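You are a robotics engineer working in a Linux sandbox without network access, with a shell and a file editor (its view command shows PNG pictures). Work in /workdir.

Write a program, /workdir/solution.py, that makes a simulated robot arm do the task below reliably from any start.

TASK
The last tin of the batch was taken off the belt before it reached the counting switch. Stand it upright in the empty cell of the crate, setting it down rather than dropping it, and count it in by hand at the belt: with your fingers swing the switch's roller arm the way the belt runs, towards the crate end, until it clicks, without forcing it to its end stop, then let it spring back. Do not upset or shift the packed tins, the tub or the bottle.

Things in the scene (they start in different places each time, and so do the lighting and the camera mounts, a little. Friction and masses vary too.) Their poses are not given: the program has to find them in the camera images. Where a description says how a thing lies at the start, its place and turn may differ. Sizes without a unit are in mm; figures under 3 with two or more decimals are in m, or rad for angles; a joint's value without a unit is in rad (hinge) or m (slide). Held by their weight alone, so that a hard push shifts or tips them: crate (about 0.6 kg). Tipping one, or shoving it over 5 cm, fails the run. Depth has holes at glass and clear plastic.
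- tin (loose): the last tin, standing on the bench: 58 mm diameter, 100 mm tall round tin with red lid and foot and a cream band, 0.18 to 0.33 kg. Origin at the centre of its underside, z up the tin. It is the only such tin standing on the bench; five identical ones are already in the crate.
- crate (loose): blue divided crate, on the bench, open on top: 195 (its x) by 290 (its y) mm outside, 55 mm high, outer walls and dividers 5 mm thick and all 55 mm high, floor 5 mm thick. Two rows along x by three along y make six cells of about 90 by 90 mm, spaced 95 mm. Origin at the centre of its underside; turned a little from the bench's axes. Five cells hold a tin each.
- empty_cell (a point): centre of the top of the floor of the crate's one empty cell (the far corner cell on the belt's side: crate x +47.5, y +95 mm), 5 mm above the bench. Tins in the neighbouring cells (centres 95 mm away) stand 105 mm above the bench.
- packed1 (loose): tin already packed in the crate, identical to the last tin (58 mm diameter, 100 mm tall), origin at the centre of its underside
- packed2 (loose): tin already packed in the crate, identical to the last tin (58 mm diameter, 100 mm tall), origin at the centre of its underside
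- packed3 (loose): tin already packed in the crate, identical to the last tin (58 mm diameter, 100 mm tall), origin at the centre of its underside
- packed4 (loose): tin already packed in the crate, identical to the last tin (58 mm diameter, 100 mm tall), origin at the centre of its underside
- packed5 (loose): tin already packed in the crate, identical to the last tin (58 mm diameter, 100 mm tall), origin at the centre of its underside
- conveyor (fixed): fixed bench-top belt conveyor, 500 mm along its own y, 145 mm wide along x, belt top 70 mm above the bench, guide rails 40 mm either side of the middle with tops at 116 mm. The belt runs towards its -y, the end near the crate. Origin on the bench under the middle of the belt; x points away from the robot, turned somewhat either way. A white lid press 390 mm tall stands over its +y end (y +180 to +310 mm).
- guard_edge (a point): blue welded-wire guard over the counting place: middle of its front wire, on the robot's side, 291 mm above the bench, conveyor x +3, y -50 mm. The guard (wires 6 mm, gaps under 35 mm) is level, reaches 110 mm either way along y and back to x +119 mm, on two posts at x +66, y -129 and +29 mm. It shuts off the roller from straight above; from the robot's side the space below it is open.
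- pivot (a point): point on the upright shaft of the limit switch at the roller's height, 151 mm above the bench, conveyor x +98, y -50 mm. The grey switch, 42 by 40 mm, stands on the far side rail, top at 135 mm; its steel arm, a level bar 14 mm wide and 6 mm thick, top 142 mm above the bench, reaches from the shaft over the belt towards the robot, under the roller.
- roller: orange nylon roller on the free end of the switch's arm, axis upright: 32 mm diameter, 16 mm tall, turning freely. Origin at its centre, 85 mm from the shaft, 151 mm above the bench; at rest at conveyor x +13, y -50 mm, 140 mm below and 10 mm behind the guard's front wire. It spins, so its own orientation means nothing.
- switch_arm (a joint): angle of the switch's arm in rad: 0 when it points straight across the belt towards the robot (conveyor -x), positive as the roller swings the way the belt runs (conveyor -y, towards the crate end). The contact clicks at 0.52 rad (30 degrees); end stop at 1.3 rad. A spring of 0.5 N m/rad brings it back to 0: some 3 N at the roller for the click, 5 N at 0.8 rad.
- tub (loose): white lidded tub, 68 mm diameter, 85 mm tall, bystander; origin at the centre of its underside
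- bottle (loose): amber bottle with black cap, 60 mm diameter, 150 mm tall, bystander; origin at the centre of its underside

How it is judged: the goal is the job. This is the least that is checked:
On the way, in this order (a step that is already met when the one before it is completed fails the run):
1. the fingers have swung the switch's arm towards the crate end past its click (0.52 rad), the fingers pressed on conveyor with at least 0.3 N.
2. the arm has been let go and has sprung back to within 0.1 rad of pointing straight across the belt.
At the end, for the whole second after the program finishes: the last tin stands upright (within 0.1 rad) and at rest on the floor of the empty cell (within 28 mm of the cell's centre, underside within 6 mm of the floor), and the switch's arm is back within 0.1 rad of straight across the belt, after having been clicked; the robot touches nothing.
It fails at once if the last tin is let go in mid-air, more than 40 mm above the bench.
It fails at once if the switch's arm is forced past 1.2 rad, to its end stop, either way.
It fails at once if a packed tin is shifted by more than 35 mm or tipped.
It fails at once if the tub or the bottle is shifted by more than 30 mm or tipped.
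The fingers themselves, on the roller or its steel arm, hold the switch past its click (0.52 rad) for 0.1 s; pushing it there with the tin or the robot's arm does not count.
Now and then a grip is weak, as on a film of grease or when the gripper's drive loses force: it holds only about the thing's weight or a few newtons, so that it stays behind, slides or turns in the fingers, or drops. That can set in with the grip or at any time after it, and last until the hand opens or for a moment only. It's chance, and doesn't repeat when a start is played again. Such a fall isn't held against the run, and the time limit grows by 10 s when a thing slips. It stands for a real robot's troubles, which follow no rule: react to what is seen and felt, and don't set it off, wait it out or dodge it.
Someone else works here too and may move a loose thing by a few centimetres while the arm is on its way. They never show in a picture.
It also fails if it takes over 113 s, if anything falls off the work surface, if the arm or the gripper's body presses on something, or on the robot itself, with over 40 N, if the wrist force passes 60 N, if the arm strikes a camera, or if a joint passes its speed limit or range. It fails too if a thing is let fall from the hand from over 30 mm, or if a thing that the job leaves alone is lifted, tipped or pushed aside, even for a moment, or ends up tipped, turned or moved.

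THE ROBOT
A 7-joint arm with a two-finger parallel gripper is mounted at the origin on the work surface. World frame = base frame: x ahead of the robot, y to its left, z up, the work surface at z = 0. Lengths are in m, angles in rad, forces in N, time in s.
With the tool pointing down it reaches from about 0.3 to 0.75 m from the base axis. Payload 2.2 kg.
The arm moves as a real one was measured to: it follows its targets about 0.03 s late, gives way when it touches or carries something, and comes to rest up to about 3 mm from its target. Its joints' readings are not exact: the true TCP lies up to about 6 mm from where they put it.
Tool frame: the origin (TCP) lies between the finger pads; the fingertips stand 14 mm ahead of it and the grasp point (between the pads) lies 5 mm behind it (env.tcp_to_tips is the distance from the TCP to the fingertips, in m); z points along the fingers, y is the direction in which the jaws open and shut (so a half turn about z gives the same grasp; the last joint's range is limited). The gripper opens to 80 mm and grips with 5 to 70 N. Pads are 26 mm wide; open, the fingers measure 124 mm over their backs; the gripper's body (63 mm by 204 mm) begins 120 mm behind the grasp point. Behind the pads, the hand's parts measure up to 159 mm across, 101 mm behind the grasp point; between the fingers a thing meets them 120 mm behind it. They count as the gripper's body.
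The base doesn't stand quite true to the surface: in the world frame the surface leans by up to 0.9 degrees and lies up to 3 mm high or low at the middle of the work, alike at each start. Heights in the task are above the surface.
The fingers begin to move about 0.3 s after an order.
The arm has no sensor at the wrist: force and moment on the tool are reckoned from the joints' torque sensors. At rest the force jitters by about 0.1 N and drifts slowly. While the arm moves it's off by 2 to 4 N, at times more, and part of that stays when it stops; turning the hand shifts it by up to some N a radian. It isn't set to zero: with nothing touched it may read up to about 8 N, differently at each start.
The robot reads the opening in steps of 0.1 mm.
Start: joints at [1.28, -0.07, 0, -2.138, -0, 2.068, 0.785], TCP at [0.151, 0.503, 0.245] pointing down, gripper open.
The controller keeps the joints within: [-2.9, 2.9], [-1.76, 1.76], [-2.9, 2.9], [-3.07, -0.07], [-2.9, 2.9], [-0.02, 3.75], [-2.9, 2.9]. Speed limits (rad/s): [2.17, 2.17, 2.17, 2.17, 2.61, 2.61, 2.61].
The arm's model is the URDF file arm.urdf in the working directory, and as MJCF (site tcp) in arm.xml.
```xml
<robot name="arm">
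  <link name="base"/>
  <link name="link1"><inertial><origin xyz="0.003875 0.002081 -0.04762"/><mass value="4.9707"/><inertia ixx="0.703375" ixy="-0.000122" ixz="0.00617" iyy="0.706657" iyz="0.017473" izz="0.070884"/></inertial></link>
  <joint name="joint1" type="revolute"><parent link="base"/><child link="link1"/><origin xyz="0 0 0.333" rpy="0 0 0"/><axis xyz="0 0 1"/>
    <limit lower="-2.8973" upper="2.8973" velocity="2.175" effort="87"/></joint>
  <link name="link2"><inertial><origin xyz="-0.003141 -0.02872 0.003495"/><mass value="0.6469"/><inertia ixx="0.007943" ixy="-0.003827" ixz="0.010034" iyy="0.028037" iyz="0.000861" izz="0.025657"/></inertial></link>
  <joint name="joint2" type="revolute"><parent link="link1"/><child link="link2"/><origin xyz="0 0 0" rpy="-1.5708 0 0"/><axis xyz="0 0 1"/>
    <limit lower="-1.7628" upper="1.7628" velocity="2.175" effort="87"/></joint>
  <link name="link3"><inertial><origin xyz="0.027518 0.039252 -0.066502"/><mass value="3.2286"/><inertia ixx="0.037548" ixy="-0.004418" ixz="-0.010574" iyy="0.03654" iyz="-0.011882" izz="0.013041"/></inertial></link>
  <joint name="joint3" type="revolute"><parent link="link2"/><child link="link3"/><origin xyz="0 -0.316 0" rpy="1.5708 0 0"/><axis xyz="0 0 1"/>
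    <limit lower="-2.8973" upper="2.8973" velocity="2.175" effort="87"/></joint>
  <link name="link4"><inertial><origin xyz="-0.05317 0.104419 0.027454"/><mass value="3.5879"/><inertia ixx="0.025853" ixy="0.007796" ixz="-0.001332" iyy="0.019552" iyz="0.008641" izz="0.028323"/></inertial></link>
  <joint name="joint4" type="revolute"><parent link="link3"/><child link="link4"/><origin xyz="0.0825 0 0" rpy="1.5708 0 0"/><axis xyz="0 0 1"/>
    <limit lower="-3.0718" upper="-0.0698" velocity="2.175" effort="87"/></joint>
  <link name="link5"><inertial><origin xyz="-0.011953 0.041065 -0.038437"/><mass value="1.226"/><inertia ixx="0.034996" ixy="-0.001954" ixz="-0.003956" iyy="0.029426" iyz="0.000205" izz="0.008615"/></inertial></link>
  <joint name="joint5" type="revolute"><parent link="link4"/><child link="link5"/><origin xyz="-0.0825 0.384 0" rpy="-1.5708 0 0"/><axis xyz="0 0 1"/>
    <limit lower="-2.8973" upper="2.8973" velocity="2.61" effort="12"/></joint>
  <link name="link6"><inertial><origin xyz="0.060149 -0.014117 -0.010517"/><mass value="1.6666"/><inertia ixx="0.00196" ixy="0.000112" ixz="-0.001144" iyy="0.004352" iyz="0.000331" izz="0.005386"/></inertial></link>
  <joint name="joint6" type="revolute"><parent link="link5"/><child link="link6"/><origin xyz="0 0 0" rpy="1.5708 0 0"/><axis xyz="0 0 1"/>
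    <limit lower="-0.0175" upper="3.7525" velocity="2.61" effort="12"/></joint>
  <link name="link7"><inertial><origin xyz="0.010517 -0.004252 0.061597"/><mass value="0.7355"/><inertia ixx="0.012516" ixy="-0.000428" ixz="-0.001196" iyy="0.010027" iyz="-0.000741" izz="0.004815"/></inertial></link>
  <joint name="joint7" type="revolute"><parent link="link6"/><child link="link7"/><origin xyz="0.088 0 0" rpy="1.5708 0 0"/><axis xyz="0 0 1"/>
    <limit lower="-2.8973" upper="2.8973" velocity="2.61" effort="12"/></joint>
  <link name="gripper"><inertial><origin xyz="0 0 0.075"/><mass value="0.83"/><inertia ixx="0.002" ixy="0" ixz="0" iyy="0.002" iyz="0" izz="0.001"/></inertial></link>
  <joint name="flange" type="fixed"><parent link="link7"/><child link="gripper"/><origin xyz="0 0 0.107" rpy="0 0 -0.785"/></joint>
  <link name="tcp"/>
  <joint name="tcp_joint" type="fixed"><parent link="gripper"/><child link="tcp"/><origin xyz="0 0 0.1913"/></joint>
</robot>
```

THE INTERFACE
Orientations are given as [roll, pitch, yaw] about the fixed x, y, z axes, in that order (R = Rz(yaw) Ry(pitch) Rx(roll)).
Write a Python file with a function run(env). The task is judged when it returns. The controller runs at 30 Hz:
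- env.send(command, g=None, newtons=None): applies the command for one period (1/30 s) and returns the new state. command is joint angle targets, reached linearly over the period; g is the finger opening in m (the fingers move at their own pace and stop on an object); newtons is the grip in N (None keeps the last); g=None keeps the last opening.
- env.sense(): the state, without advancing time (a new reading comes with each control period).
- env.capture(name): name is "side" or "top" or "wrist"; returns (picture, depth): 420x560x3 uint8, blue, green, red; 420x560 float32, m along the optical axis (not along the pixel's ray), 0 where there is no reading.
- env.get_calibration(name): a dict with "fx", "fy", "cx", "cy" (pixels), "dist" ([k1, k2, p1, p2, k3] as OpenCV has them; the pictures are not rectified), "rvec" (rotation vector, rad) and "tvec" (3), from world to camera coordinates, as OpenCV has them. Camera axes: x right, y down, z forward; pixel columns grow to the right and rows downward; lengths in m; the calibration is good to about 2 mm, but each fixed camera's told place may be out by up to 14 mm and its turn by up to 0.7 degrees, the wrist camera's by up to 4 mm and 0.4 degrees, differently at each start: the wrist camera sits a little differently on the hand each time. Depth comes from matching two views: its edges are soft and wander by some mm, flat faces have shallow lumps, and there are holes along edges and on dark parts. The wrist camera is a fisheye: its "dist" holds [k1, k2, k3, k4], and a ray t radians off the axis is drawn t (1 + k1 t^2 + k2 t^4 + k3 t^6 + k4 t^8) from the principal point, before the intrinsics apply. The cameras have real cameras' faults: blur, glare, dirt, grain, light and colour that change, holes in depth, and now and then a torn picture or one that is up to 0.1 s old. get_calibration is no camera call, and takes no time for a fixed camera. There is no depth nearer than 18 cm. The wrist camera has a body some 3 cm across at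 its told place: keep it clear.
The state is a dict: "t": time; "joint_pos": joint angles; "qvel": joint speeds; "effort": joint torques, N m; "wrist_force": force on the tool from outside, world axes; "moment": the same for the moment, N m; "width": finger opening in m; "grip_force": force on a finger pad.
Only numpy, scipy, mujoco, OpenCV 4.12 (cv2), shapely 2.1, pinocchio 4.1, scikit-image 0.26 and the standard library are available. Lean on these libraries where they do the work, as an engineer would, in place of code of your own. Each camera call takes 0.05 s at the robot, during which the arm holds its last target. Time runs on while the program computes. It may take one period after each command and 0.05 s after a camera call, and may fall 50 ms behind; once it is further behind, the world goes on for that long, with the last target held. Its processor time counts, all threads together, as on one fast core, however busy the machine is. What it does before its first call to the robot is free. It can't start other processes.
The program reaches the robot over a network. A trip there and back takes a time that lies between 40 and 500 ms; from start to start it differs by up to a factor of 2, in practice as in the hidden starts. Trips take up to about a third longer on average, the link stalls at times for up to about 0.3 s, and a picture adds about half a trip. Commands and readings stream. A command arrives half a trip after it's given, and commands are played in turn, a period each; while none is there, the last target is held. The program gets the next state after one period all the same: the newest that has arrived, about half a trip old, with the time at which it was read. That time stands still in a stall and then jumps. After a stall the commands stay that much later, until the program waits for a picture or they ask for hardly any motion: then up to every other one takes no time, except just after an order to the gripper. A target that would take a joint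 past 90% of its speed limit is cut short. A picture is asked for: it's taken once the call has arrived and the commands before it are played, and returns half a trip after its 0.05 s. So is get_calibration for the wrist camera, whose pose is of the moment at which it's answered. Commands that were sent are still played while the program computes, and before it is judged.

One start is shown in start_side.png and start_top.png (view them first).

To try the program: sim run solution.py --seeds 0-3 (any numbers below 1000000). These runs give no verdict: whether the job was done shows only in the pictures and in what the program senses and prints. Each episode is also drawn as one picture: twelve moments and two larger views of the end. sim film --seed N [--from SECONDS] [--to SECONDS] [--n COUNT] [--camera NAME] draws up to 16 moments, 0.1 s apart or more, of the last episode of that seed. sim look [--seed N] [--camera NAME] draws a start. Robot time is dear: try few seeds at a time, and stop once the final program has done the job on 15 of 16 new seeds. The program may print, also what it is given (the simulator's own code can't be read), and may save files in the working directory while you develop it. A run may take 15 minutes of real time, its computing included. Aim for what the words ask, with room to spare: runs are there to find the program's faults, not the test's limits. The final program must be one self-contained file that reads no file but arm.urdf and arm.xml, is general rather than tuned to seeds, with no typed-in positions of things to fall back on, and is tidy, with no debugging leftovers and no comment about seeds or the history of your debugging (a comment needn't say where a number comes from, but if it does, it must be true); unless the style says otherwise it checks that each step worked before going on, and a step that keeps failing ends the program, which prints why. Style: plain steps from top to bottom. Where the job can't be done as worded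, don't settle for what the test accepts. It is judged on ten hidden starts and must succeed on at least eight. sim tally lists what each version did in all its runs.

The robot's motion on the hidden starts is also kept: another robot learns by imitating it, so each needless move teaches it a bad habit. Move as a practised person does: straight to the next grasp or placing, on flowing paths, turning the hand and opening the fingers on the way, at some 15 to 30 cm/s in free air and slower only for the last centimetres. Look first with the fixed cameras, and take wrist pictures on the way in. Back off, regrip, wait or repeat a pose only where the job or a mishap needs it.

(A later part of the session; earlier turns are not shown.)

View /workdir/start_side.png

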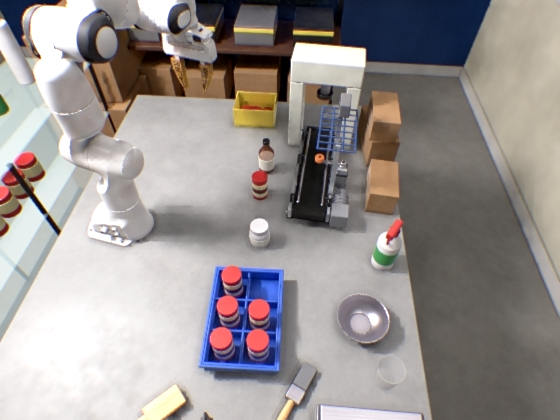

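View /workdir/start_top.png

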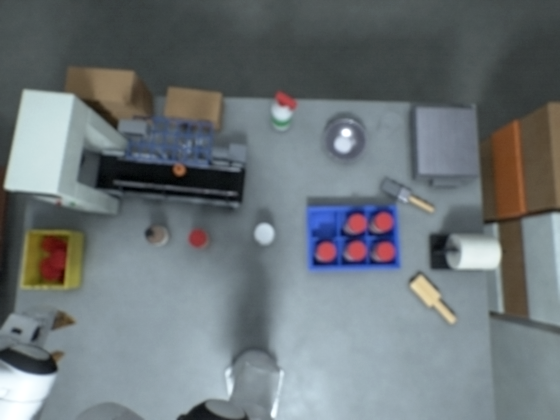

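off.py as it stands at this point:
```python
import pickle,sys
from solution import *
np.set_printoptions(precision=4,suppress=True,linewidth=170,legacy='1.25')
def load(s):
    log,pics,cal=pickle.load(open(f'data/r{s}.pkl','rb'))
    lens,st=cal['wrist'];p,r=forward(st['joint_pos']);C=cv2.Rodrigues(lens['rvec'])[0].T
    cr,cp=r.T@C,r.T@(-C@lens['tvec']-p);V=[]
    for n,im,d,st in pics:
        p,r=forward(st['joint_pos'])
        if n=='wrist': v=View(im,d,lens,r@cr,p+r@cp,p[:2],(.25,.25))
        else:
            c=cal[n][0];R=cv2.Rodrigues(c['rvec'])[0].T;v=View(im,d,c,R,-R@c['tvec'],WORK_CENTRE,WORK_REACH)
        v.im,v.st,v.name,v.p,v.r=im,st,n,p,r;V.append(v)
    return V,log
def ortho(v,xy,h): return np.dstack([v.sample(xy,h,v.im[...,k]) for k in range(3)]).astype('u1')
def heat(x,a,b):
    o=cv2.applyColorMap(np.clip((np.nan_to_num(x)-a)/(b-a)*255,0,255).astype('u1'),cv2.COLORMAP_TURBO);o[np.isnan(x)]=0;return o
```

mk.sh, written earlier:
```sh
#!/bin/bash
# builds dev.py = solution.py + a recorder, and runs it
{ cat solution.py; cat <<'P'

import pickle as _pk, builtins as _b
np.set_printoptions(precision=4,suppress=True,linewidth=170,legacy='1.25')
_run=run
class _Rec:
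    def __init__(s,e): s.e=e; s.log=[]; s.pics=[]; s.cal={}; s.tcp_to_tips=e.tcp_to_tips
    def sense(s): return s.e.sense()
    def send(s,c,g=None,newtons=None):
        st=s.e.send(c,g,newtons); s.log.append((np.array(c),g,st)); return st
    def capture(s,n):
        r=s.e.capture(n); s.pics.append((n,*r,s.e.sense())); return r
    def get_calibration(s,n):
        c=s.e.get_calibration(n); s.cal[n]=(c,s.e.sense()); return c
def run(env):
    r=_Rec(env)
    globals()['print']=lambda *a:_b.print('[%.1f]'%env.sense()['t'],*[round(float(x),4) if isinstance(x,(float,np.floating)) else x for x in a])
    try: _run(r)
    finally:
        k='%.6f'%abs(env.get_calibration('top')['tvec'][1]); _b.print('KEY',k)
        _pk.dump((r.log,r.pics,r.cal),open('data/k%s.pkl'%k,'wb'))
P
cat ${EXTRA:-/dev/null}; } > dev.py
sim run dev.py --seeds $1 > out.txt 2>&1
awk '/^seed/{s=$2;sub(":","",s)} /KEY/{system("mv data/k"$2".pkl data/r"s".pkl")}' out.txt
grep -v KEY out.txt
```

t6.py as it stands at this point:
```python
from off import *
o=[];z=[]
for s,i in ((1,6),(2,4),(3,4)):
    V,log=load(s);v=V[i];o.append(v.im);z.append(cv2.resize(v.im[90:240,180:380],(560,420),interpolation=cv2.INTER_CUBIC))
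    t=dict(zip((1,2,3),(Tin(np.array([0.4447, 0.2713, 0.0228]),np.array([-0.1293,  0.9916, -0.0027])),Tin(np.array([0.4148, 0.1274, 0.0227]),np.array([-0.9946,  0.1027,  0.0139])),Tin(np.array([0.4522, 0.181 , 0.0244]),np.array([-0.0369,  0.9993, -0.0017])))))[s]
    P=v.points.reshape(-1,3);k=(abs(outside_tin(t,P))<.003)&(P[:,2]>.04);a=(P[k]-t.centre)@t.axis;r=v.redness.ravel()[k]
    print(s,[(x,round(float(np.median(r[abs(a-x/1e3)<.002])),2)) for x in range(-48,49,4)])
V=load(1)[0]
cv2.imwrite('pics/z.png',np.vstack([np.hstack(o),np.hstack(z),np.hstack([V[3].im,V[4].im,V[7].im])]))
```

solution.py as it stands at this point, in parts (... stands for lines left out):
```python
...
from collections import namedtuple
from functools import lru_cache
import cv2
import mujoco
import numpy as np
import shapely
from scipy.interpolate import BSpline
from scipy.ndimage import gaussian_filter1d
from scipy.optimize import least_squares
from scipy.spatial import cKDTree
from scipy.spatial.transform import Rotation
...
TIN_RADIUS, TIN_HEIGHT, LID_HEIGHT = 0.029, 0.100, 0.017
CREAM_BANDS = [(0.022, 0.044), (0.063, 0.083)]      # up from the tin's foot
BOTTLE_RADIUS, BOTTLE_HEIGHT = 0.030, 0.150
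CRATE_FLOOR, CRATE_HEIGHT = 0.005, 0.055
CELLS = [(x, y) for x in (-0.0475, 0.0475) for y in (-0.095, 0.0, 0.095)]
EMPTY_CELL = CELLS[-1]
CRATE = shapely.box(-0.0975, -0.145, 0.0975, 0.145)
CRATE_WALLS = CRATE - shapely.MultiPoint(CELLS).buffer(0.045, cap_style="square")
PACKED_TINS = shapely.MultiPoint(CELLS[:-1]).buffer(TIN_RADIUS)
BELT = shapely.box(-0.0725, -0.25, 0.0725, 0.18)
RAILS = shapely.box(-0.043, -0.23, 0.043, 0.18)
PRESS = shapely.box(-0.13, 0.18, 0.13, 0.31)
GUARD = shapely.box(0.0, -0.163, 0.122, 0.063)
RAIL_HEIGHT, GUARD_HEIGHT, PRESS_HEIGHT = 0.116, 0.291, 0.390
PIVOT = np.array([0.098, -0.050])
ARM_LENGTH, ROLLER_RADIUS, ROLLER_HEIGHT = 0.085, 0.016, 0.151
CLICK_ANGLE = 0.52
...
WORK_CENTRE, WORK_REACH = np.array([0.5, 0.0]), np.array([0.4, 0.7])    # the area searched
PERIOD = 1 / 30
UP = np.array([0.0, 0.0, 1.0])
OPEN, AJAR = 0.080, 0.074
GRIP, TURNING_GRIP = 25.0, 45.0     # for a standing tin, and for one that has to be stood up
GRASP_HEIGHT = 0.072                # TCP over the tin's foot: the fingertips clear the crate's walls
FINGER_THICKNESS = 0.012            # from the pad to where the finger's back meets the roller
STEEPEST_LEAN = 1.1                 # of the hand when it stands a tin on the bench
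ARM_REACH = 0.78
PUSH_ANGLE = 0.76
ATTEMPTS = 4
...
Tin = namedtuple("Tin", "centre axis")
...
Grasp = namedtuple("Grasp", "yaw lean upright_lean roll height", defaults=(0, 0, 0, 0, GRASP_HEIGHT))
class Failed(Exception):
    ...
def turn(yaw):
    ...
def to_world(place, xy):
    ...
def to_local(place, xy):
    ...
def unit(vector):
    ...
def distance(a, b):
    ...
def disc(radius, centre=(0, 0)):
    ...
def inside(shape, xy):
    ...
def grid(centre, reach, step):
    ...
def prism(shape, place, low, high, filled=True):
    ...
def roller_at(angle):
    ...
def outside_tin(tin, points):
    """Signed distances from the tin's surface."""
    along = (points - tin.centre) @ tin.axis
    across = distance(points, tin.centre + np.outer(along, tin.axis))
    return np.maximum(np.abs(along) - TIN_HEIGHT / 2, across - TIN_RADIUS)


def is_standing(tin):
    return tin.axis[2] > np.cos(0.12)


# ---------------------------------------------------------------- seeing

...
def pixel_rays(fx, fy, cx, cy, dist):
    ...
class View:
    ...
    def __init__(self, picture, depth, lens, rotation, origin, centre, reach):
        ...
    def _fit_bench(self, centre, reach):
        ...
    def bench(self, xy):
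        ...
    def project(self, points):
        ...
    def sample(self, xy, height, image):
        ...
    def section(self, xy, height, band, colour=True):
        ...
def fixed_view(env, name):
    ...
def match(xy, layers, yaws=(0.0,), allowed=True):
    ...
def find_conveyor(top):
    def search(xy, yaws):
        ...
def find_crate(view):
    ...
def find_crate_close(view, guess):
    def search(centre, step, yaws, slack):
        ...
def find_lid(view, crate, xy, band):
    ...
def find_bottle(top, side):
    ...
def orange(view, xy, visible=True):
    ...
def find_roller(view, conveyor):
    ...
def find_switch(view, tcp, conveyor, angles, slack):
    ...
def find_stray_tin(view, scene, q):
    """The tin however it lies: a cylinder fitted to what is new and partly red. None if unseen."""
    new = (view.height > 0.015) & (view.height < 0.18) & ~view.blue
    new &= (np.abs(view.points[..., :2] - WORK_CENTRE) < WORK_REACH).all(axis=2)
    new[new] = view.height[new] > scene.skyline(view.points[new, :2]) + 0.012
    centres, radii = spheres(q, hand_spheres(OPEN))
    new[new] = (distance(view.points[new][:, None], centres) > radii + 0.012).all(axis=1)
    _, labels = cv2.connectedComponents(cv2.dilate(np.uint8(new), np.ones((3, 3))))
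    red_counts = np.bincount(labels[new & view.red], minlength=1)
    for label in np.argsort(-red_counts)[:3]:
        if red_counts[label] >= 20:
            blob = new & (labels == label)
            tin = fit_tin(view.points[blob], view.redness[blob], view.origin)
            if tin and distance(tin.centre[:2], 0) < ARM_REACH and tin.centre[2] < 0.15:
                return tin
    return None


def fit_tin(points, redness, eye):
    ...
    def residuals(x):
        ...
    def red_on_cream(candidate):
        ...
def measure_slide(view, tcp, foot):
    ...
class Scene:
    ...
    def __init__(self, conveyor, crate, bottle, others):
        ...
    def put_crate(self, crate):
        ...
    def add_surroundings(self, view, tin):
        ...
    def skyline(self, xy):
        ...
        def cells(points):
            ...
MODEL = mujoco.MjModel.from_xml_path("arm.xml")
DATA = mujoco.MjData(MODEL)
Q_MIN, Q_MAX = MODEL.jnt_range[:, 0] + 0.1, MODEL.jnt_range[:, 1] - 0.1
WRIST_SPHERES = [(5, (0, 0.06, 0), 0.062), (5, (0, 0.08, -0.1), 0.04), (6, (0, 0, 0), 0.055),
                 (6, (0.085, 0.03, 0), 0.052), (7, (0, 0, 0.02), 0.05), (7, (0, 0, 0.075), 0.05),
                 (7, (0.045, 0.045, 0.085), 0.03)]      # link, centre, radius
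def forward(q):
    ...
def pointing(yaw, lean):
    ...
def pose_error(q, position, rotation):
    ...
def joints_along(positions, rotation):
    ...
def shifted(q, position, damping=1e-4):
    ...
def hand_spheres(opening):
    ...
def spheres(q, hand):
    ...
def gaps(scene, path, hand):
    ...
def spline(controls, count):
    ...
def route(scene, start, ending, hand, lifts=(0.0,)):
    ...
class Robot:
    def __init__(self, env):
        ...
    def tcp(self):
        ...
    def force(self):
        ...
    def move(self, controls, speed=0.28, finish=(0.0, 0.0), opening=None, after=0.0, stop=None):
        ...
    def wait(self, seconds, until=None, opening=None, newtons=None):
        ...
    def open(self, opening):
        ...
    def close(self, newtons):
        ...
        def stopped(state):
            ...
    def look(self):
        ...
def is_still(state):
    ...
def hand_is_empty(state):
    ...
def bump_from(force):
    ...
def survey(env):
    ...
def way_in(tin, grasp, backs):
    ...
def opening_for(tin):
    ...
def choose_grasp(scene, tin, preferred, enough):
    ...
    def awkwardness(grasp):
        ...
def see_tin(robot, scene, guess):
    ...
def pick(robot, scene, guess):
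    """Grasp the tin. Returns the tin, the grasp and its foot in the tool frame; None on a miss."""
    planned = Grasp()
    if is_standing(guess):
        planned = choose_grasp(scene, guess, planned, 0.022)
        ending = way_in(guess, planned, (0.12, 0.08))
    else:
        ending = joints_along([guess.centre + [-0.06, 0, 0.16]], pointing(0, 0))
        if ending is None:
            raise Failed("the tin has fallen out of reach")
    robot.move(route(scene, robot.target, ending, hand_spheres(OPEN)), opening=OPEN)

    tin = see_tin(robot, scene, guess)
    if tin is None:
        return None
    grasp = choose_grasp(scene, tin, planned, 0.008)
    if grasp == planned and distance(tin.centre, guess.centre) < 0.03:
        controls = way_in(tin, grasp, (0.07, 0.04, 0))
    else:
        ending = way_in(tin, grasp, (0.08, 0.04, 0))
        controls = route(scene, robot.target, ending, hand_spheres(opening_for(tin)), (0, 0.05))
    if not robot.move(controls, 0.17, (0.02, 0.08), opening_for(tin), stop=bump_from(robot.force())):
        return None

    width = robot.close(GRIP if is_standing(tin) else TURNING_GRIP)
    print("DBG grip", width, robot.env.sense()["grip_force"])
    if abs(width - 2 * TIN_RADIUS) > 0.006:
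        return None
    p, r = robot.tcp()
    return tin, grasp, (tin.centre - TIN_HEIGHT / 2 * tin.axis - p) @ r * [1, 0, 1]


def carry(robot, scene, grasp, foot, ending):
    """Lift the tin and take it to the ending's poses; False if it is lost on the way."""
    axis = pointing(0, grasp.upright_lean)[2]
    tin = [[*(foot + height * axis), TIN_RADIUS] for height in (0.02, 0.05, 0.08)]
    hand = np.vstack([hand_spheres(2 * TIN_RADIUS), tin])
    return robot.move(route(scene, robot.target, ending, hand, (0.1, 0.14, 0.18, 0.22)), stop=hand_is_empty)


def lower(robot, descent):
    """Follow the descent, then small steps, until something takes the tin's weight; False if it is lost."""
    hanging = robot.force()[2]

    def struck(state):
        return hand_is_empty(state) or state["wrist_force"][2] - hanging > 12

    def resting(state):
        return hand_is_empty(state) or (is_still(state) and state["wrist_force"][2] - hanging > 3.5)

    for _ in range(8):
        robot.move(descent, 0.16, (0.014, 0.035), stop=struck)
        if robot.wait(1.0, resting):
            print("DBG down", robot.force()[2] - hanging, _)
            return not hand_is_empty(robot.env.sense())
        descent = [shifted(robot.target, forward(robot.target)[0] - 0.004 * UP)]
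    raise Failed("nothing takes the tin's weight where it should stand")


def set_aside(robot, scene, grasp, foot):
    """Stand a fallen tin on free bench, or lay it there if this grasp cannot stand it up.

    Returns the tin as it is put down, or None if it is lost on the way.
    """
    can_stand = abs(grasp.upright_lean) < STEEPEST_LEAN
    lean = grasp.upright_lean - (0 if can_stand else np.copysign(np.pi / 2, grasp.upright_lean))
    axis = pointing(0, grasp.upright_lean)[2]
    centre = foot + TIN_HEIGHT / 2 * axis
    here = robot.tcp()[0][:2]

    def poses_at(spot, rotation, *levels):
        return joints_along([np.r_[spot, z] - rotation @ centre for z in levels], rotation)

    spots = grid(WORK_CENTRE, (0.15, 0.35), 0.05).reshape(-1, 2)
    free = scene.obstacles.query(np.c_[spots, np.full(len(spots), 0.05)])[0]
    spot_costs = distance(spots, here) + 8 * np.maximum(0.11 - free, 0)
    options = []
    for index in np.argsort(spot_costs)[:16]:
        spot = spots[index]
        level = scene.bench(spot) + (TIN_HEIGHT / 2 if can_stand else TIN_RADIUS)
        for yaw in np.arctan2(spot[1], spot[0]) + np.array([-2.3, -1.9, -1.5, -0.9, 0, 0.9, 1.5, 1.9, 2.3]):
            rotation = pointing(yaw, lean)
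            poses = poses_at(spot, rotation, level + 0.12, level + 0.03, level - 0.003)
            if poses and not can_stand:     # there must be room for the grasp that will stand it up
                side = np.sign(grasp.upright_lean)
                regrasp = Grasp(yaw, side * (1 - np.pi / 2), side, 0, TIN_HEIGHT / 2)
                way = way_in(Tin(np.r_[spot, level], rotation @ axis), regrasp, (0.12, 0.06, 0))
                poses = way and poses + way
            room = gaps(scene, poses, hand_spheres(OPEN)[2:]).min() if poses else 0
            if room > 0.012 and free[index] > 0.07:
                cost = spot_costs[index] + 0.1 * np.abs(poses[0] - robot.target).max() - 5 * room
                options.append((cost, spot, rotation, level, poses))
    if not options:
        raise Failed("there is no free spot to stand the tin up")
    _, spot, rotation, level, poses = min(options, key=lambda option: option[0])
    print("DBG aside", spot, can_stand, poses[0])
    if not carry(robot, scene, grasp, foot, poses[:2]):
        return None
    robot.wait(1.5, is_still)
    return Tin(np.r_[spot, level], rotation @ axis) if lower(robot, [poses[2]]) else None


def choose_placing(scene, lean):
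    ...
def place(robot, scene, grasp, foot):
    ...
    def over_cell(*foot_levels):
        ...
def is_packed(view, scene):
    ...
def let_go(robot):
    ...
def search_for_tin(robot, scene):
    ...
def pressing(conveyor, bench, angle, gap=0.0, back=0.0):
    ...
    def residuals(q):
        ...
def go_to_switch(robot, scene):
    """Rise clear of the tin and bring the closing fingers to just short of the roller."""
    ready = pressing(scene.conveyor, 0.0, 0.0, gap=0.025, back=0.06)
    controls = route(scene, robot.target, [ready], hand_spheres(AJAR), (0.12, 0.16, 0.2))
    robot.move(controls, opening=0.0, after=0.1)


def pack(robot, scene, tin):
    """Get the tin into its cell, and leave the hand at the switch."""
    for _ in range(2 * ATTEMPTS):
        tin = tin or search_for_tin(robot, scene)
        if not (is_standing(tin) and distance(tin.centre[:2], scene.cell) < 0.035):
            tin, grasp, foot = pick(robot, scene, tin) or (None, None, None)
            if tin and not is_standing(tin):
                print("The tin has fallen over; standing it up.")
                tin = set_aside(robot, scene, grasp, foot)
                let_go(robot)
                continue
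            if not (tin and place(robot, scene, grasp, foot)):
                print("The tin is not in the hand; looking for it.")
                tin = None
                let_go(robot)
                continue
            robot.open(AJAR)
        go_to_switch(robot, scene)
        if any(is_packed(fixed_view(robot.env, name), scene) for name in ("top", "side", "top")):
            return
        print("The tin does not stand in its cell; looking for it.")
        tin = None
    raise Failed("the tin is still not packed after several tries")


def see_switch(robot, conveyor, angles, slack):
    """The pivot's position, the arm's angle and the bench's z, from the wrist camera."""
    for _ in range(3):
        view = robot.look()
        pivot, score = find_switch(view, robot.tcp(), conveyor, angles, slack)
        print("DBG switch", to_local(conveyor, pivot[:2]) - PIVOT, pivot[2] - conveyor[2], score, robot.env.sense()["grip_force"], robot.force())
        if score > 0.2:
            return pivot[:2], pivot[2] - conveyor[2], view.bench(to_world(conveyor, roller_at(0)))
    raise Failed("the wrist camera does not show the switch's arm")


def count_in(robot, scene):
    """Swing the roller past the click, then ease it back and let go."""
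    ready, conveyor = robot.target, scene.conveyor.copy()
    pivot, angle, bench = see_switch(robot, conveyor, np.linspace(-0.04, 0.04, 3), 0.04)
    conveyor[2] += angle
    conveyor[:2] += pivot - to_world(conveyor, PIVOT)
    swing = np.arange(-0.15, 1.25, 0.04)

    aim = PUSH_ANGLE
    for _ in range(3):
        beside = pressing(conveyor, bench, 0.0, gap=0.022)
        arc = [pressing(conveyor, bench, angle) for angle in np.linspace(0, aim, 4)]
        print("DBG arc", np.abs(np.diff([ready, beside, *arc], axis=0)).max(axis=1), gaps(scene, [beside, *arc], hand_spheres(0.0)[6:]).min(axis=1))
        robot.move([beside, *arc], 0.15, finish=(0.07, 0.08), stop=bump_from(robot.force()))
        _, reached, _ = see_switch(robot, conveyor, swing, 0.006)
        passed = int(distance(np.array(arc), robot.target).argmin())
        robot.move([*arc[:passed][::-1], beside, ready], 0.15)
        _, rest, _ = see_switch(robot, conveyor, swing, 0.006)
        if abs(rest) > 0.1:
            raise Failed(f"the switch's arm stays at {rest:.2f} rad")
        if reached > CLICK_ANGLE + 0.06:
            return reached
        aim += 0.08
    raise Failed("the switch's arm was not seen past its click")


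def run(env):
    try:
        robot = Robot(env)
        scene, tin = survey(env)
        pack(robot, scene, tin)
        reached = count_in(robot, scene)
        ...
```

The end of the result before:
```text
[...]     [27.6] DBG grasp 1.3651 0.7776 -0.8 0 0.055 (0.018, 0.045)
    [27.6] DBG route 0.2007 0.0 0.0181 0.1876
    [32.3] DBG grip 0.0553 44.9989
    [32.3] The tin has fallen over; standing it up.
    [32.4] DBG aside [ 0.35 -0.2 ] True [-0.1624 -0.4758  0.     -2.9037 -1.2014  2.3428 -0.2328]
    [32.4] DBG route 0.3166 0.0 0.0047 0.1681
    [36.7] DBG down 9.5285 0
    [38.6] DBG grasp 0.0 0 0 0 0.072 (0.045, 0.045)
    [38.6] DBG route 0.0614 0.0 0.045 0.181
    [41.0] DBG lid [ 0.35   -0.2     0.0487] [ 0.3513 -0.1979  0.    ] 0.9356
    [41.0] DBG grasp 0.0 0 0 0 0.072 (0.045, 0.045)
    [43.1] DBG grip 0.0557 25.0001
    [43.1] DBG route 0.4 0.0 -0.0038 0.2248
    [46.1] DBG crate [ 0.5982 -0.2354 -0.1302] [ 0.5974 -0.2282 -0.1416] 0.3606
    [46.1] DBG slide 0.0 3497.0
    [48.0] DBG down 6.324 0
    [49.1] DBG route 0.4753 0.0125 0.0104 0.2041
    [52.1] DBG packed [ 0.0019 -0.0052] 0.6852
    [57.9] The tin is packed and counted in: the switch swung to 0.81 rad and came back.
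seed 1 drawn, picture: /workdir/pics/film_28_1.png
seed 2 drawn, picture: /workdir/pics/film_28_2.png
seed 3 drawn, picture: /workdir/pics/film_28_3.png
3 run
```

```bash
cd /workdir; python3 - <<'E'
s=open('solution.py').read()
def rep(a,b):
    global s
    assert a in s,a
    s=s.replace(a,b)
def between(a,b,new):
    global s
    i=s.index(a);j=s.index(b,i);s=s[:i]+new+s[j:]
rep('''    centres, radii = spheres(q, hand_spheres(OPEN))
    new[new]''','''    packed = inside(PACKED_TINS.buffer(0.025), to_local(scene.crate, view.points[new, :2]))
    new[new] = ~packed | (view.height[new] > 0.12)
    centres, radii = spheres(q, hand_spheres(OPEN))
    new[new]''')
rep('''            if tin and distance(tin.centre[:2], 0) < ARM_REACH and tin.centre[2] < 0.15:
                return tin
''','''            if tin and distance(tin.centre[:2], 0) < ARM_REACH:
                if -0.015 < lowest_z(tin) - view.bench(tin.centre) < 0.125:
                    return tin
''')
rep('def is_standing','''def lowest_z(tin):
    return tin.centre[2] - TIN_HEIGHT / 2 * abs(tin.axis[2]) - TIN_RADIUS * np.hypot(*tin.axis[:2])


def is_standing''')
between('    planned = Grasp()\n','    grasp = choose_grasp(scene, tin, planned','''    tin = guess
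    for _ in range(2):
        guess, planned = tin, Grasp()
        if is_standing(guess):
            planned = choose_grasp(scene, guess, planned, 0.022)
            ending = way_in(guess, planned, (0.12, 0.08))
        else:
            ending = joints_along([guess.centre + [-0.06, 0, 0.16]], pointing(0, 0))
        if ending is None:
            raise Failed("the tin is out of reach")
        robot.move(route(scene, robot.target, ending, hand_spheres(OPEN)), opening=OPEN)
        tin = see_tin(robot, scene, guess)
        if tin is None:
            return None
        if distance(tin.centre, guess.centre) < 0.08:
            break

''')
between('def lower(','    hanging =','''def lower(robot, descent):
    """Follow the descent until something takes the tin's weight; False if the tin is lost.

    A weak grip passes on too little force to feel, so the hand goes at most 8 mm further.
    """
''')
between('    for _ in range(8):\n        robot.move(descent','def set_aside','''    for _ in range(3):
        robot.move(descent, 0.16, (0.014, 0.035), stop=struck)
        if robot.wait(1.0, resting):
            break
        descent = [shifted(robot.target, forward(robot.target)[0] - 0.004 * UP)]
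    print("DBG down", robot.force()[2] - hanging, _)
    return not hand_is_empty(robot.env.sense())


''')
rep('''    controls = route(scene, robot.target, [ready], hand_spheres(AJAR), (0.12, 0.16, 0.2))
    robot.move(controls, opening''','''    lifts = np.maximum(np.array([0.19, 0.23, 0.27]) - forward(robot.target)[0][2], 0)
    robot.move(route(scene, robot.target, [ready], hand_spheres(AJAR), lifts), opening''')
between('def pack(','def run(','''def pack(robot, scene, tin):
    """Get the tin into its cell, and leave the hand at the switch."""
    for _ in range(2 * ATTEMPTS):
        tin = tin or search_for_tin(robot, scene)
        if is_standing(tin) and distance(tin.centre, np.r_[scene.cell, TIN_HEIGHT / 2]) < 0.035:
            go_to_switch(robot, scene)
            return
        grasped, grasp, foot = pick(robot, scene, tin) or (None, None, None)
        tin = None
        if grasped and not is_standing(grasped):
            print("The tin has fallen over; standing it up.")
            tin = set_aside(robot, scene, grasp, foot)
            let_go(robot)
        elif grasped and place(robot, scene, grasp, foot):
            robot.open(AJAR)
            go_to_switch(robot, scene)
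            if any(is_packed(fixed_view(robot.env, name), scene) for name in ("top", "side")):
                return
            print("The tin is not seen standing in its cell; looking for it.")
        else:
            print("The tin is not in the hand; looking for it.")
            let_go(robot)
    raise Failed("the tin is still not packed after several tries")


def see_switch(robot, conveyor, angles, slack):
    """The pivot's position, the arm's angle and the bench's z there; the angle is NaN if unseen."""
    for _ in range(3):
        view = robot.look()
        pivot, score = find_switch(view, robot.tcp(), conveyor, angles, slack)
        print("DBG switch", to_local(conveyor, pivot[:2]) - PIVOT, pivot[2] - conveyor[2], score, robot.env.sense()["grip_force"])
        if score > 0.2:
            return pivot[:2], pivot[2] - conveyor[2], view.bench(to_world(conveyor, roller_at(0)))
    return None, np.nan, None


def count_in(robot, scene):
    """Swing the roller past the click, then ease it back and let go. Returns the angle reached."""
    ready, conveyor = robot.target, scene.conveyor.copy()
    pivot, askew, bench = see_switch(robot, conveyor, np.linspace(-0.04, 0.04, 3), 0.04)
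    if pivot is None:
        raise Failed("the wrist camera does not show the switch's arm")
    conveyor[2] += askew
    conveyor[:2] += pivot - to_world(conveyor, PIVOT)
    beside = pressing(conveyor, bench, 0.0, gap=0.022)
    swing = np.arange(-0.15, 1.25, 0.04)

    for aim in PUSH_ANGLE + np.array([0, 0.06, 0.12]):
        arc = [pressing(conveyor, bench, angle) for angle in np.linspace(0, aim, 4)]
        print("DBG arc", np.abs(np.diff([ready, beside, *arc], axis=0)).max(axis=1), gaps(scene, [beside, *arc], hand_spheres(0.0)[10:]).min(axis=1))
        robot.move([beside, *arc], 0.15, (0.07, 0.08), stop=bump_from(robot.force()))
        _, reached, _ = see_switch(robot, conveyor, swing, 0.006)
        passed = distance(np.array(arc), robot.target).argmin()
        robot.move([*arc[:passed][::-1], beside, ready], 0.15)
        _, rest, _ = see_switch(robot, conveyor, swing, 0.006)
        if not abs(rest) < 0.1:
            raise Failed("the switch's arm is not seen back at rest")
        if reached > CLICK_ANGLE + 0.08:
            return reached
    raise Failed("the switch's arm was not seen past its click")


''')
open('solution.py','w').write(s)
E
cat > t7.py <<'E'
from off import *
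o=[]
for s in (1,2,3,4):
    v=[v for v in load(s)[0] if v.name=='wrist' and v.st['grip_force']>10][-1];o.append(cv2.resize(cv2.normalize(v.im[180:310,225:355],None,0,255,cv2.NORM_MINMAX),None,fx=3,fy=3))
cv2.imwrite('pics/z.png',np.hstack(o))
E
python3 t7.py; ./mk.sh 10-17 | grep -v -e 'DBG arc' -e drawn
```

View /workdir/pics/z.png

```text
seed 10: ran (28.19 s, 0.99 s of it while the program computed)
  peaks (forces smoothed over 0.04 s; joint_speed as a share of its limit): {'wrist_N': 9.43, 'joint_speed': 0.45}
  printed:
    [2.3] DBG survey [ 0.5552  0.2386 -0.1764] 0.5978 [0.6089 0.7764 0.541  0.4902 0.6137 0.4645] [ 0.0022  0.0072 -0.0066  0.0078  0.0012  0.0208]
    [2.3] DBG bottle [0.29   0.1382 0.    ] 0.5959
    [2.3] DBG grasp 0.4 0 0 0 0.072 (0.025, 0.044)
    [2.3] DBG route 0.3504 0.0 0.0364 0.2443
    [5.2] DBG lid [0.422  0.3359 0.05  ] [0.4162 0.3354 0.    ] 0.9343
    [5.2] DBG grasp 0.4 0 0 0 0.072 (0.042, 0.045)
    [7.6] DBG grip 0.0557 24.9902
    [7.6] DBG placing [0.022, 0.022, 0.022]
    [7.7] DBG route 0.5339 0.0005 -0.0113 0.2136
    [11.2] DBG crate [ 0.4169 -0.2054  0.1479] [ 0.4228 -0.2074  0.1326] 0.3757
    [11.2] DBG slide 0.006 2094.0
    [15.9] DBG down 5.8866 2
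    [16.9] DBG route 0.4226 0.0 0.0077 0.2015
    [20.0] DBG packed [-0.0006  0.0034] 0.6602
    [21.0] DBG switch [ 0.0046 -0.0035] 0.0016 0.7171 0.0
    [24.1] DBG switch [0.0016 0.0045] 0.7684 0.4862 1.8282
    [26.6] DBG switch [0.0007 0.0001] -0.0049 0.7431 0.0
    [26.6] The tin is packed and counted in: the switch swung to 0.77 rad and came back.
seed 11: ran (26.3 s, 1.23 s of it while the program computed)
  peaks (forces smoothed over 0.04 s; joint_speed as a share of its limit): {'wrist_N': 8.04, 'joint_speed': 0.54}
  printed:
    [2.5] DBG survey [0.5589 0.2012 0.0773] 0.543 [0.6061 0.7982 0.4924 0.5638 0.6066 0.426 ] [ 0.0194 -0.0099  0.0175 -0.0026  0.0182  0.0032]
    [2.5] DBG bottle [0.41  0.055 0.   ] 0.5639
    [2.5] DBG grasp 0.0 0 0 0 0.072 (0.029, 0.045)
    [2.5] DBG route 0.4515 0.0 0.045 0.2443
    [5.7] DBG lid [0.4308 0.1827 0.05  ] [0.4334 0.1849 0.    ] 0.9341
    [5.8] DBG grasp 0.0 0 0 0 0.072 (0.028, 0.043)
    [8.0] DBG grip 0.0559 24.982
    [8.0] DBG placing [0.022, 0.022]
    [8.2] DBG route 0.5763 0.0 -0.01 0.289
    [11.8] DBG crate [ 0.5617 -0.2342 -0.1602] [ 0.5627 -0.23   -0.1529] 0.3651
    [11.8] DBG slide 0.0 3639.0
    [13.9] DBG down 4.689 0
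    [15.0] DBG route 0.4941 0.013 0.0084 0.2602
    [18.2] DBG packed [-0.0168  0.0024] 0.7453
    [19.3] DBG switch [ 0.0061 -0.0014] 0.0152 0.7154 0.0
    [22.2] DBG switch [-0.0014  0.0046] 0.8478 0.4712 2.1239
    [24.7] DBG switch [ 0.0008 -0.0001] -0.0017 0.727 0.0
    [24.7] The tin is packed and counted in: the switch swung to 0.85 rad and came back.
seed 12: ran (26.59 s, 1.13 s of it while the program computed)
  peaks (forces smoothed over 0.04 s; joint_speed as a share of its limit): {'wrist_N': 8.68, 'joint_speed': 0.67}
  printed:
    [1.9] DBG survey [ 0.5291  0.2624 -0.3516] 0.5705 [0.5703 0.8    0.4951 0.4944 0.56   0.4864] [-0.0097 -0.0138 -0.02   -0.022  -0.013  -0.0031]
    [1.9] DBG bottle [0.3006 0.015  0.    ] 0.6093
    [2.0] DBG grasp -0.6 0 0 0 0.072 (0.024, 0.045)
    [2.0] DBG route 0.2485 0.0 0.045 0.2443
    [4.6] DBG lid [0.3295 0.3832 0.05  ] [0.3328 0.3825 0.    ] 0.9347
    [4.7] DBG grasp -0.6 0 0 0 0.072 (0.045, 0.045)
    [6.9] DBG grip 0.0559 24.9551
    [6.9] DBG placing [0.022, 0.022]
    [7.0] DBG route 0.6532 0.0 -0.0096 0.2446
    [10.8] DBG crate [ 0.4195 -0.2058 -0.1618] [ 0.427  -0.2116 -0.1623] 0.35
    [10.8] DBG slide -0.002 3761.0
    [12.8] DBG down 9.6477 0
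    [13.9] DBG route 0.5161 0.0311 0.0039 0.2322
    [17.1] DBG packed [0.0005 0.0082] 0.7063
    [17.9] DBG switch [ 0.0111 -0.0026] -0.0059 0.6866 0.0
    [21.8] DBG switch [0.0013 0.0044] 0.7907 0.4883 1.9586
    [25.0] DBG switch [0.0002 0.0004] 0.0071 0.6901 0.0
    [25.0] The tin is packed and counted in: the switch swung to 0.79 rad and came back.
seed 13: ran (23.18 s, 1.02 s of it while the program computed)
  peaks (forces smoothed over 0.04 s; joint_speed as a share of its limit): {'wrist_N': 7.44, 'joint_speed': 0.57}; upsets: ['tin was moved 32 mm at 4.2 s']
  printed:
    [1.7] DBG survey [ 0.6345  0.3091 -0.0723] 0.5827 [0.5457 0.8437 0.5003 0.4815 0.502  0.4235] [-0.0202 -0.0192 -0.02   -0.0232 -0.0185  0.0027]
    [1.7] DBG bottle [0.4563 0.1961 0.    ] 0.4979
    [1.7] DBG grasp 0.0 0 0 0 0.072 (0.045, 0.045)
    [1.7] DBG route 0.701 0.0 0.045 0.2519
    [5.5] DBG lid [ 0.442  -0.1056  0.05  ] [ 0.4222 -0.133   0.    ] 0.8638
    [5.5] DBG grasp 0.0 0 0 0 0.072 (0.045, 0.045)
    [5.5] DBG route 0.1093 0.0 0.045 0.152
    [7.8] DBG grip 0.0557 24.9992
    [7.8] DBG placing [0.007, 0.022]
    [7.8] DBG route 0.3542 0.0 -0.0037 0.2229
    [10.4] DBG crate [ 0.616  -0.1896 -0.2192] [ 0.6144 -0.1934 -0.203 ] 0.3497
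    [10.4] DBG slide -0.002 3374.0
    [12.1] DBG down 3.9613 0
    [13.1] DBG route 0.5044 0.0135 0.0059 0.1995
    [16.2] DBG packed [0.008  0.0115] 0.7174
    [16.8] DBG switch [-0.0016 -0.0076] -0.0211 0.7175 0.0
    [19.5] DBG switch [-0.0005  0.0053] 0.8172 0.47 2.0005
    [21.5] DBG switch [-0.0004 -0.0002] -0.004 0.7207 0.0
    [21.5] The tin is packed and counted in: the switch swung to 0.82 rad and came back.
seed 14: ran (24.04 s, 1.24 s of it while the program computed)
  peaks (forces smoothed over 0.04 s; joint_speed as a share of its limit): {'wrist_N': 8.47, 'joint_speed': 0.57}
  printed:
    [1.9] DBG survey [ 0.576   0.2191 -0.2249] 0.6153 [0.5572 0.7659 0.5718 0.5249 0.5632 0.4276] [ 0.002  -0.0232 -0.0025 -0.0093  0.0068 -0.0096]
    [1.9] DBG bottle [0.3971 0.0076 0.    ] 0.6292
    [1.9] DBG grasp 0.8 0 0 0 0.072 (0.044, 0.045)
    [1.9] DBG route 0.2839 0.0 0.045 0.2443
    [4.2] DBG lid [0.3755 0.3872 0.05  ] [0.3784 0.3796 0.    ] 0.9251
    [4.3] DBG grasp 0.8 0 0 0 0.072 (0.045, 0.045)
    [6.7] DBG grip 0.0557 24.9996
    [6.7] DBG placing [0.022, 0.022, 0.022]
    [6.9] DBG route 0.6687 0.0185 -0.0099 0.2182
    [10.7] DBG crate [ 0.5625 -0.2547  0.104 ] [ 0.5631 -0.2624  0.0805] 0.37
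    [10.7] DBG slide -0.002 3716.0
    [12.5] DBG down 6.6001 0
    [13.5] DBG route 0.4784 0.0295 0.0055 0.2049
    [16.5] DBG packed [-0.0032  0.0137] 0.6639
    [17.3] DBG switch [ 0.0102 -0.0111] -0.0172 0.729 0.0
    [20.2] DBG switch [-0.0001  0.0046] 0.8083 0.4878 2.0144
    [22.5] DBG switch [0.0001 0.0001] -0.0018 0.7384 0.0
    [22.5] The tin is packed and counted in: the switch swung to 0.81 rad and came back.
seed 15: ran (24.7 s, 0.98 s of it while the program computed)
  peaks (forces smoothed over 0.04 s; joint_speed as a share of its limit): {'wrist_N': 8.56, 'joint_speed': 0.37}
  printed:
    [2.1] DBG survey [ 0.6232  0.2648 -0.0403] 0.5869 [0.5354 0.7748 0.4632 0.5268 0.6693 0.4157] [-0.0036 -0.0074  0.     -0.0083 -0.0033 -0.0051]
    [2.1] DBG bottle [0.4107 0.     0.    ] 0.701
    [2.2] DBG grasp 0.0 0 0 0 0.072 (0.037, 0.045)
    [2.2] DBG route 0.4873 0.0 0.045 0.2443
    [5.3] DBG lid [0.4863 0.1843 0.05  ] [0.4899 0.1858 0.    ] 0.9265
    [5.3] DBG grasp 0.0 0 0 0 0.072 (0.04, 0.042)
    [7.8] DBG grip 0.0557 24.9919
    [7.8] DBG placing [0.022, 0.022]
    [7.8] DBG route 0.4843 0.0 -0.0045 0.221
    [11.1] DBG crate [ 0.5283 -0.2969 -0.0393] [ 0.5339 -0.2928 -0.065 ] 0.3683
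    [11.1] DBG slide 0.002 3496.0
    [13.1] DBG down 4.8854 0
    [14.1] DBG route 0.5174 0.0 0.0133 0.1949
    [17.2] DBG packed [0.0017 0.0116] 0.6198
    [18.2] DBG switch [-0.0025 -0.002 ] 0.0105 0.7323 0.0
    [20.9] DBG switch [-0.0002  0.005 ] 0.7381 0.3745 1.8873
    [23.1] DBG switch [0.0002 0.    ] -0.0016 0.7324 0.0
    [23.1] The tin is packed and counted in: the switch swung to 0.74 rad and came back.
seed 16: ran (24.14 s, 1.23 s of it while the program computed)
  peaks (forces smoothed over 0.04 s; joint_speed as a share of its limit): {'wrist_N': 8.03, 'joint_speed': 0.56}; upsets: ['tin was moved 20 mm at 3.7 s']
  printed:
    [2.1] DBG survey [ 0.566   0.1952 -0.2355] 0.5981 [0.6041 0.8259 0.5157 0.5143 0.5686 0.4241] [ 0.0178 -0.0119  0.0133 -0.0181  0.0179  0.0058]
    [2.1] DBG bottle [0.4484 0.2545 0.    ] 0.531
    [2.1] DBG grasp 0.0 0 0 0 0.072 (0.027, 0.045)
    [2.1] DBG route 0.4239 0.0 0.0432 0.2445
    [5.0] DBG lid [0.3849 0.1807 0.05  ] [0.3975 0.1949 0.    ] 0.9375
    [5.0] DBG grasp 0.0 0 0 0 0.072 (0.012, 0.045)
    [7.2] DBG grip 0.0559 24.9823
    [7.2] DBG placing [0.022, 0.022]
    [7.3] DBG route 0.5164 0.0036 -0.0066 0.2537
    [10.7] DBG crate [ 0.5089 -0.2459 -0.1477] [ 0.5118 -0.2297 -0.1513] 0.3556
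    [10.7] DBG slide 0.0 3666.0
    [12.6] DBG down 5.3618 0
    [13.7] DBG route 0.4659 0.0291 0.0059 0.2339
    [16.6] DBG packed [-0.0079 -0.006 ] 0.759
    [17.4] DBG switch [-0.0022  0.0133] -0.0218 0.7334 0.0
    [20.3] DBG switch [0.0011 0.005 ] 0.7821 0.4716 1.9917
    [22.6] DBG switch [-0.     -0.0002] -0.0068 0.736 0.0
    [22.6] The tin is packed and counted in: the switch swung to 0.78 rad and came back.
seed 17: ran (29.8 s, 1.08 s of it while the program computed)
  peaks (forces smoothed over 0.04 s; joint_speed as a share of its limit): {'wrist_N': 8.62, 'joint_speed': 0.4}
  printed:
    [2.1] DBG survey [0.5643 0.215  0.0515] 0.6367 [0.5566 0.7572 0.5114 0.5417 0.4842 0.4199] [ 0.0108 -0.0311  0.0093 -0.0341  0.0065 -0.0054]
    [2.1] DBG bottle [0.415  0.3017 0.    ] 0.5869
    [2.1] DBG grasp 0.0 0 0 0 0.072 (0.045, 0.045)
    [2.1] DBG route 0.5701 0.0 0.045 0.246
    [5.5] DBG lid [0.4331 0.0349 0.05  ] [0.4439 0.0332 0.    ] 0.9357
    [5.6] DBG grasp 0.0 0 0 0 0.072 (0.045, 0.045)
    [7.9] DBG grip 0.0557 24.9924
    [7.9] DBG placing [0.022, 0.022, 0.022]
    [7.9] DBG route 0.3017 0.0 -0.0058 0.2059
    [8.9] The tin is not in the hand; looking for it.
    [9.9] DBG recover wrist Tin(centre=array([0.4474, 0.0411, 0.0463]), axis=array([0.0182, 0.    , 0.9998]))
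    [9.9] DBG grasp 0.0 0 0 0 0.072 (0.045, 0.042)
    [9.9] DBG route 0.1528 0.0 0.045 0.1895
    [11.7] DBG lid [0.4474 0.0411 0.0463] [0.4487 0.0342 0.    ] 0.9336
    [11.8] DBG grasp 0.0 0 0 0 0.072 (0.045, 0.041)
    [13.9] DBG grip 0.0556 24.9981
    [13.9] DBG placing [0.022, 0.022, 0.022]
    [13.9] DBG route 0.3018 0.0 -0.0051 0.2059
    [16.4] DBG crate [ 0.4383 -0.2805  0.0274] [ 0.4508 -0.2886  0.0301] 0.3722
    [16.4] DBG slide 0.002 3682.0
    [18.4] DBG down 4.2411 0
    [19.3] DBG route 0.4628 0.0 0.0123 0.1951
    [22.3] DBG packed [-0.0175  0.0156] 0.6201
    [23.1] DBG switch [ 0.0113 -0.0026] 0.0241 0.6993 0.0
    [25.9] DBG switch [-0.0015  0.0044] 0.786 0.3914 1.8731
    [28.3] DBG switch [ 0.0001 -0.0005] -0.0054 0.702 0.0
    [28.3] The tin is packed and counted in: the switch swung to 0.79 rad and came back.
8 run
```

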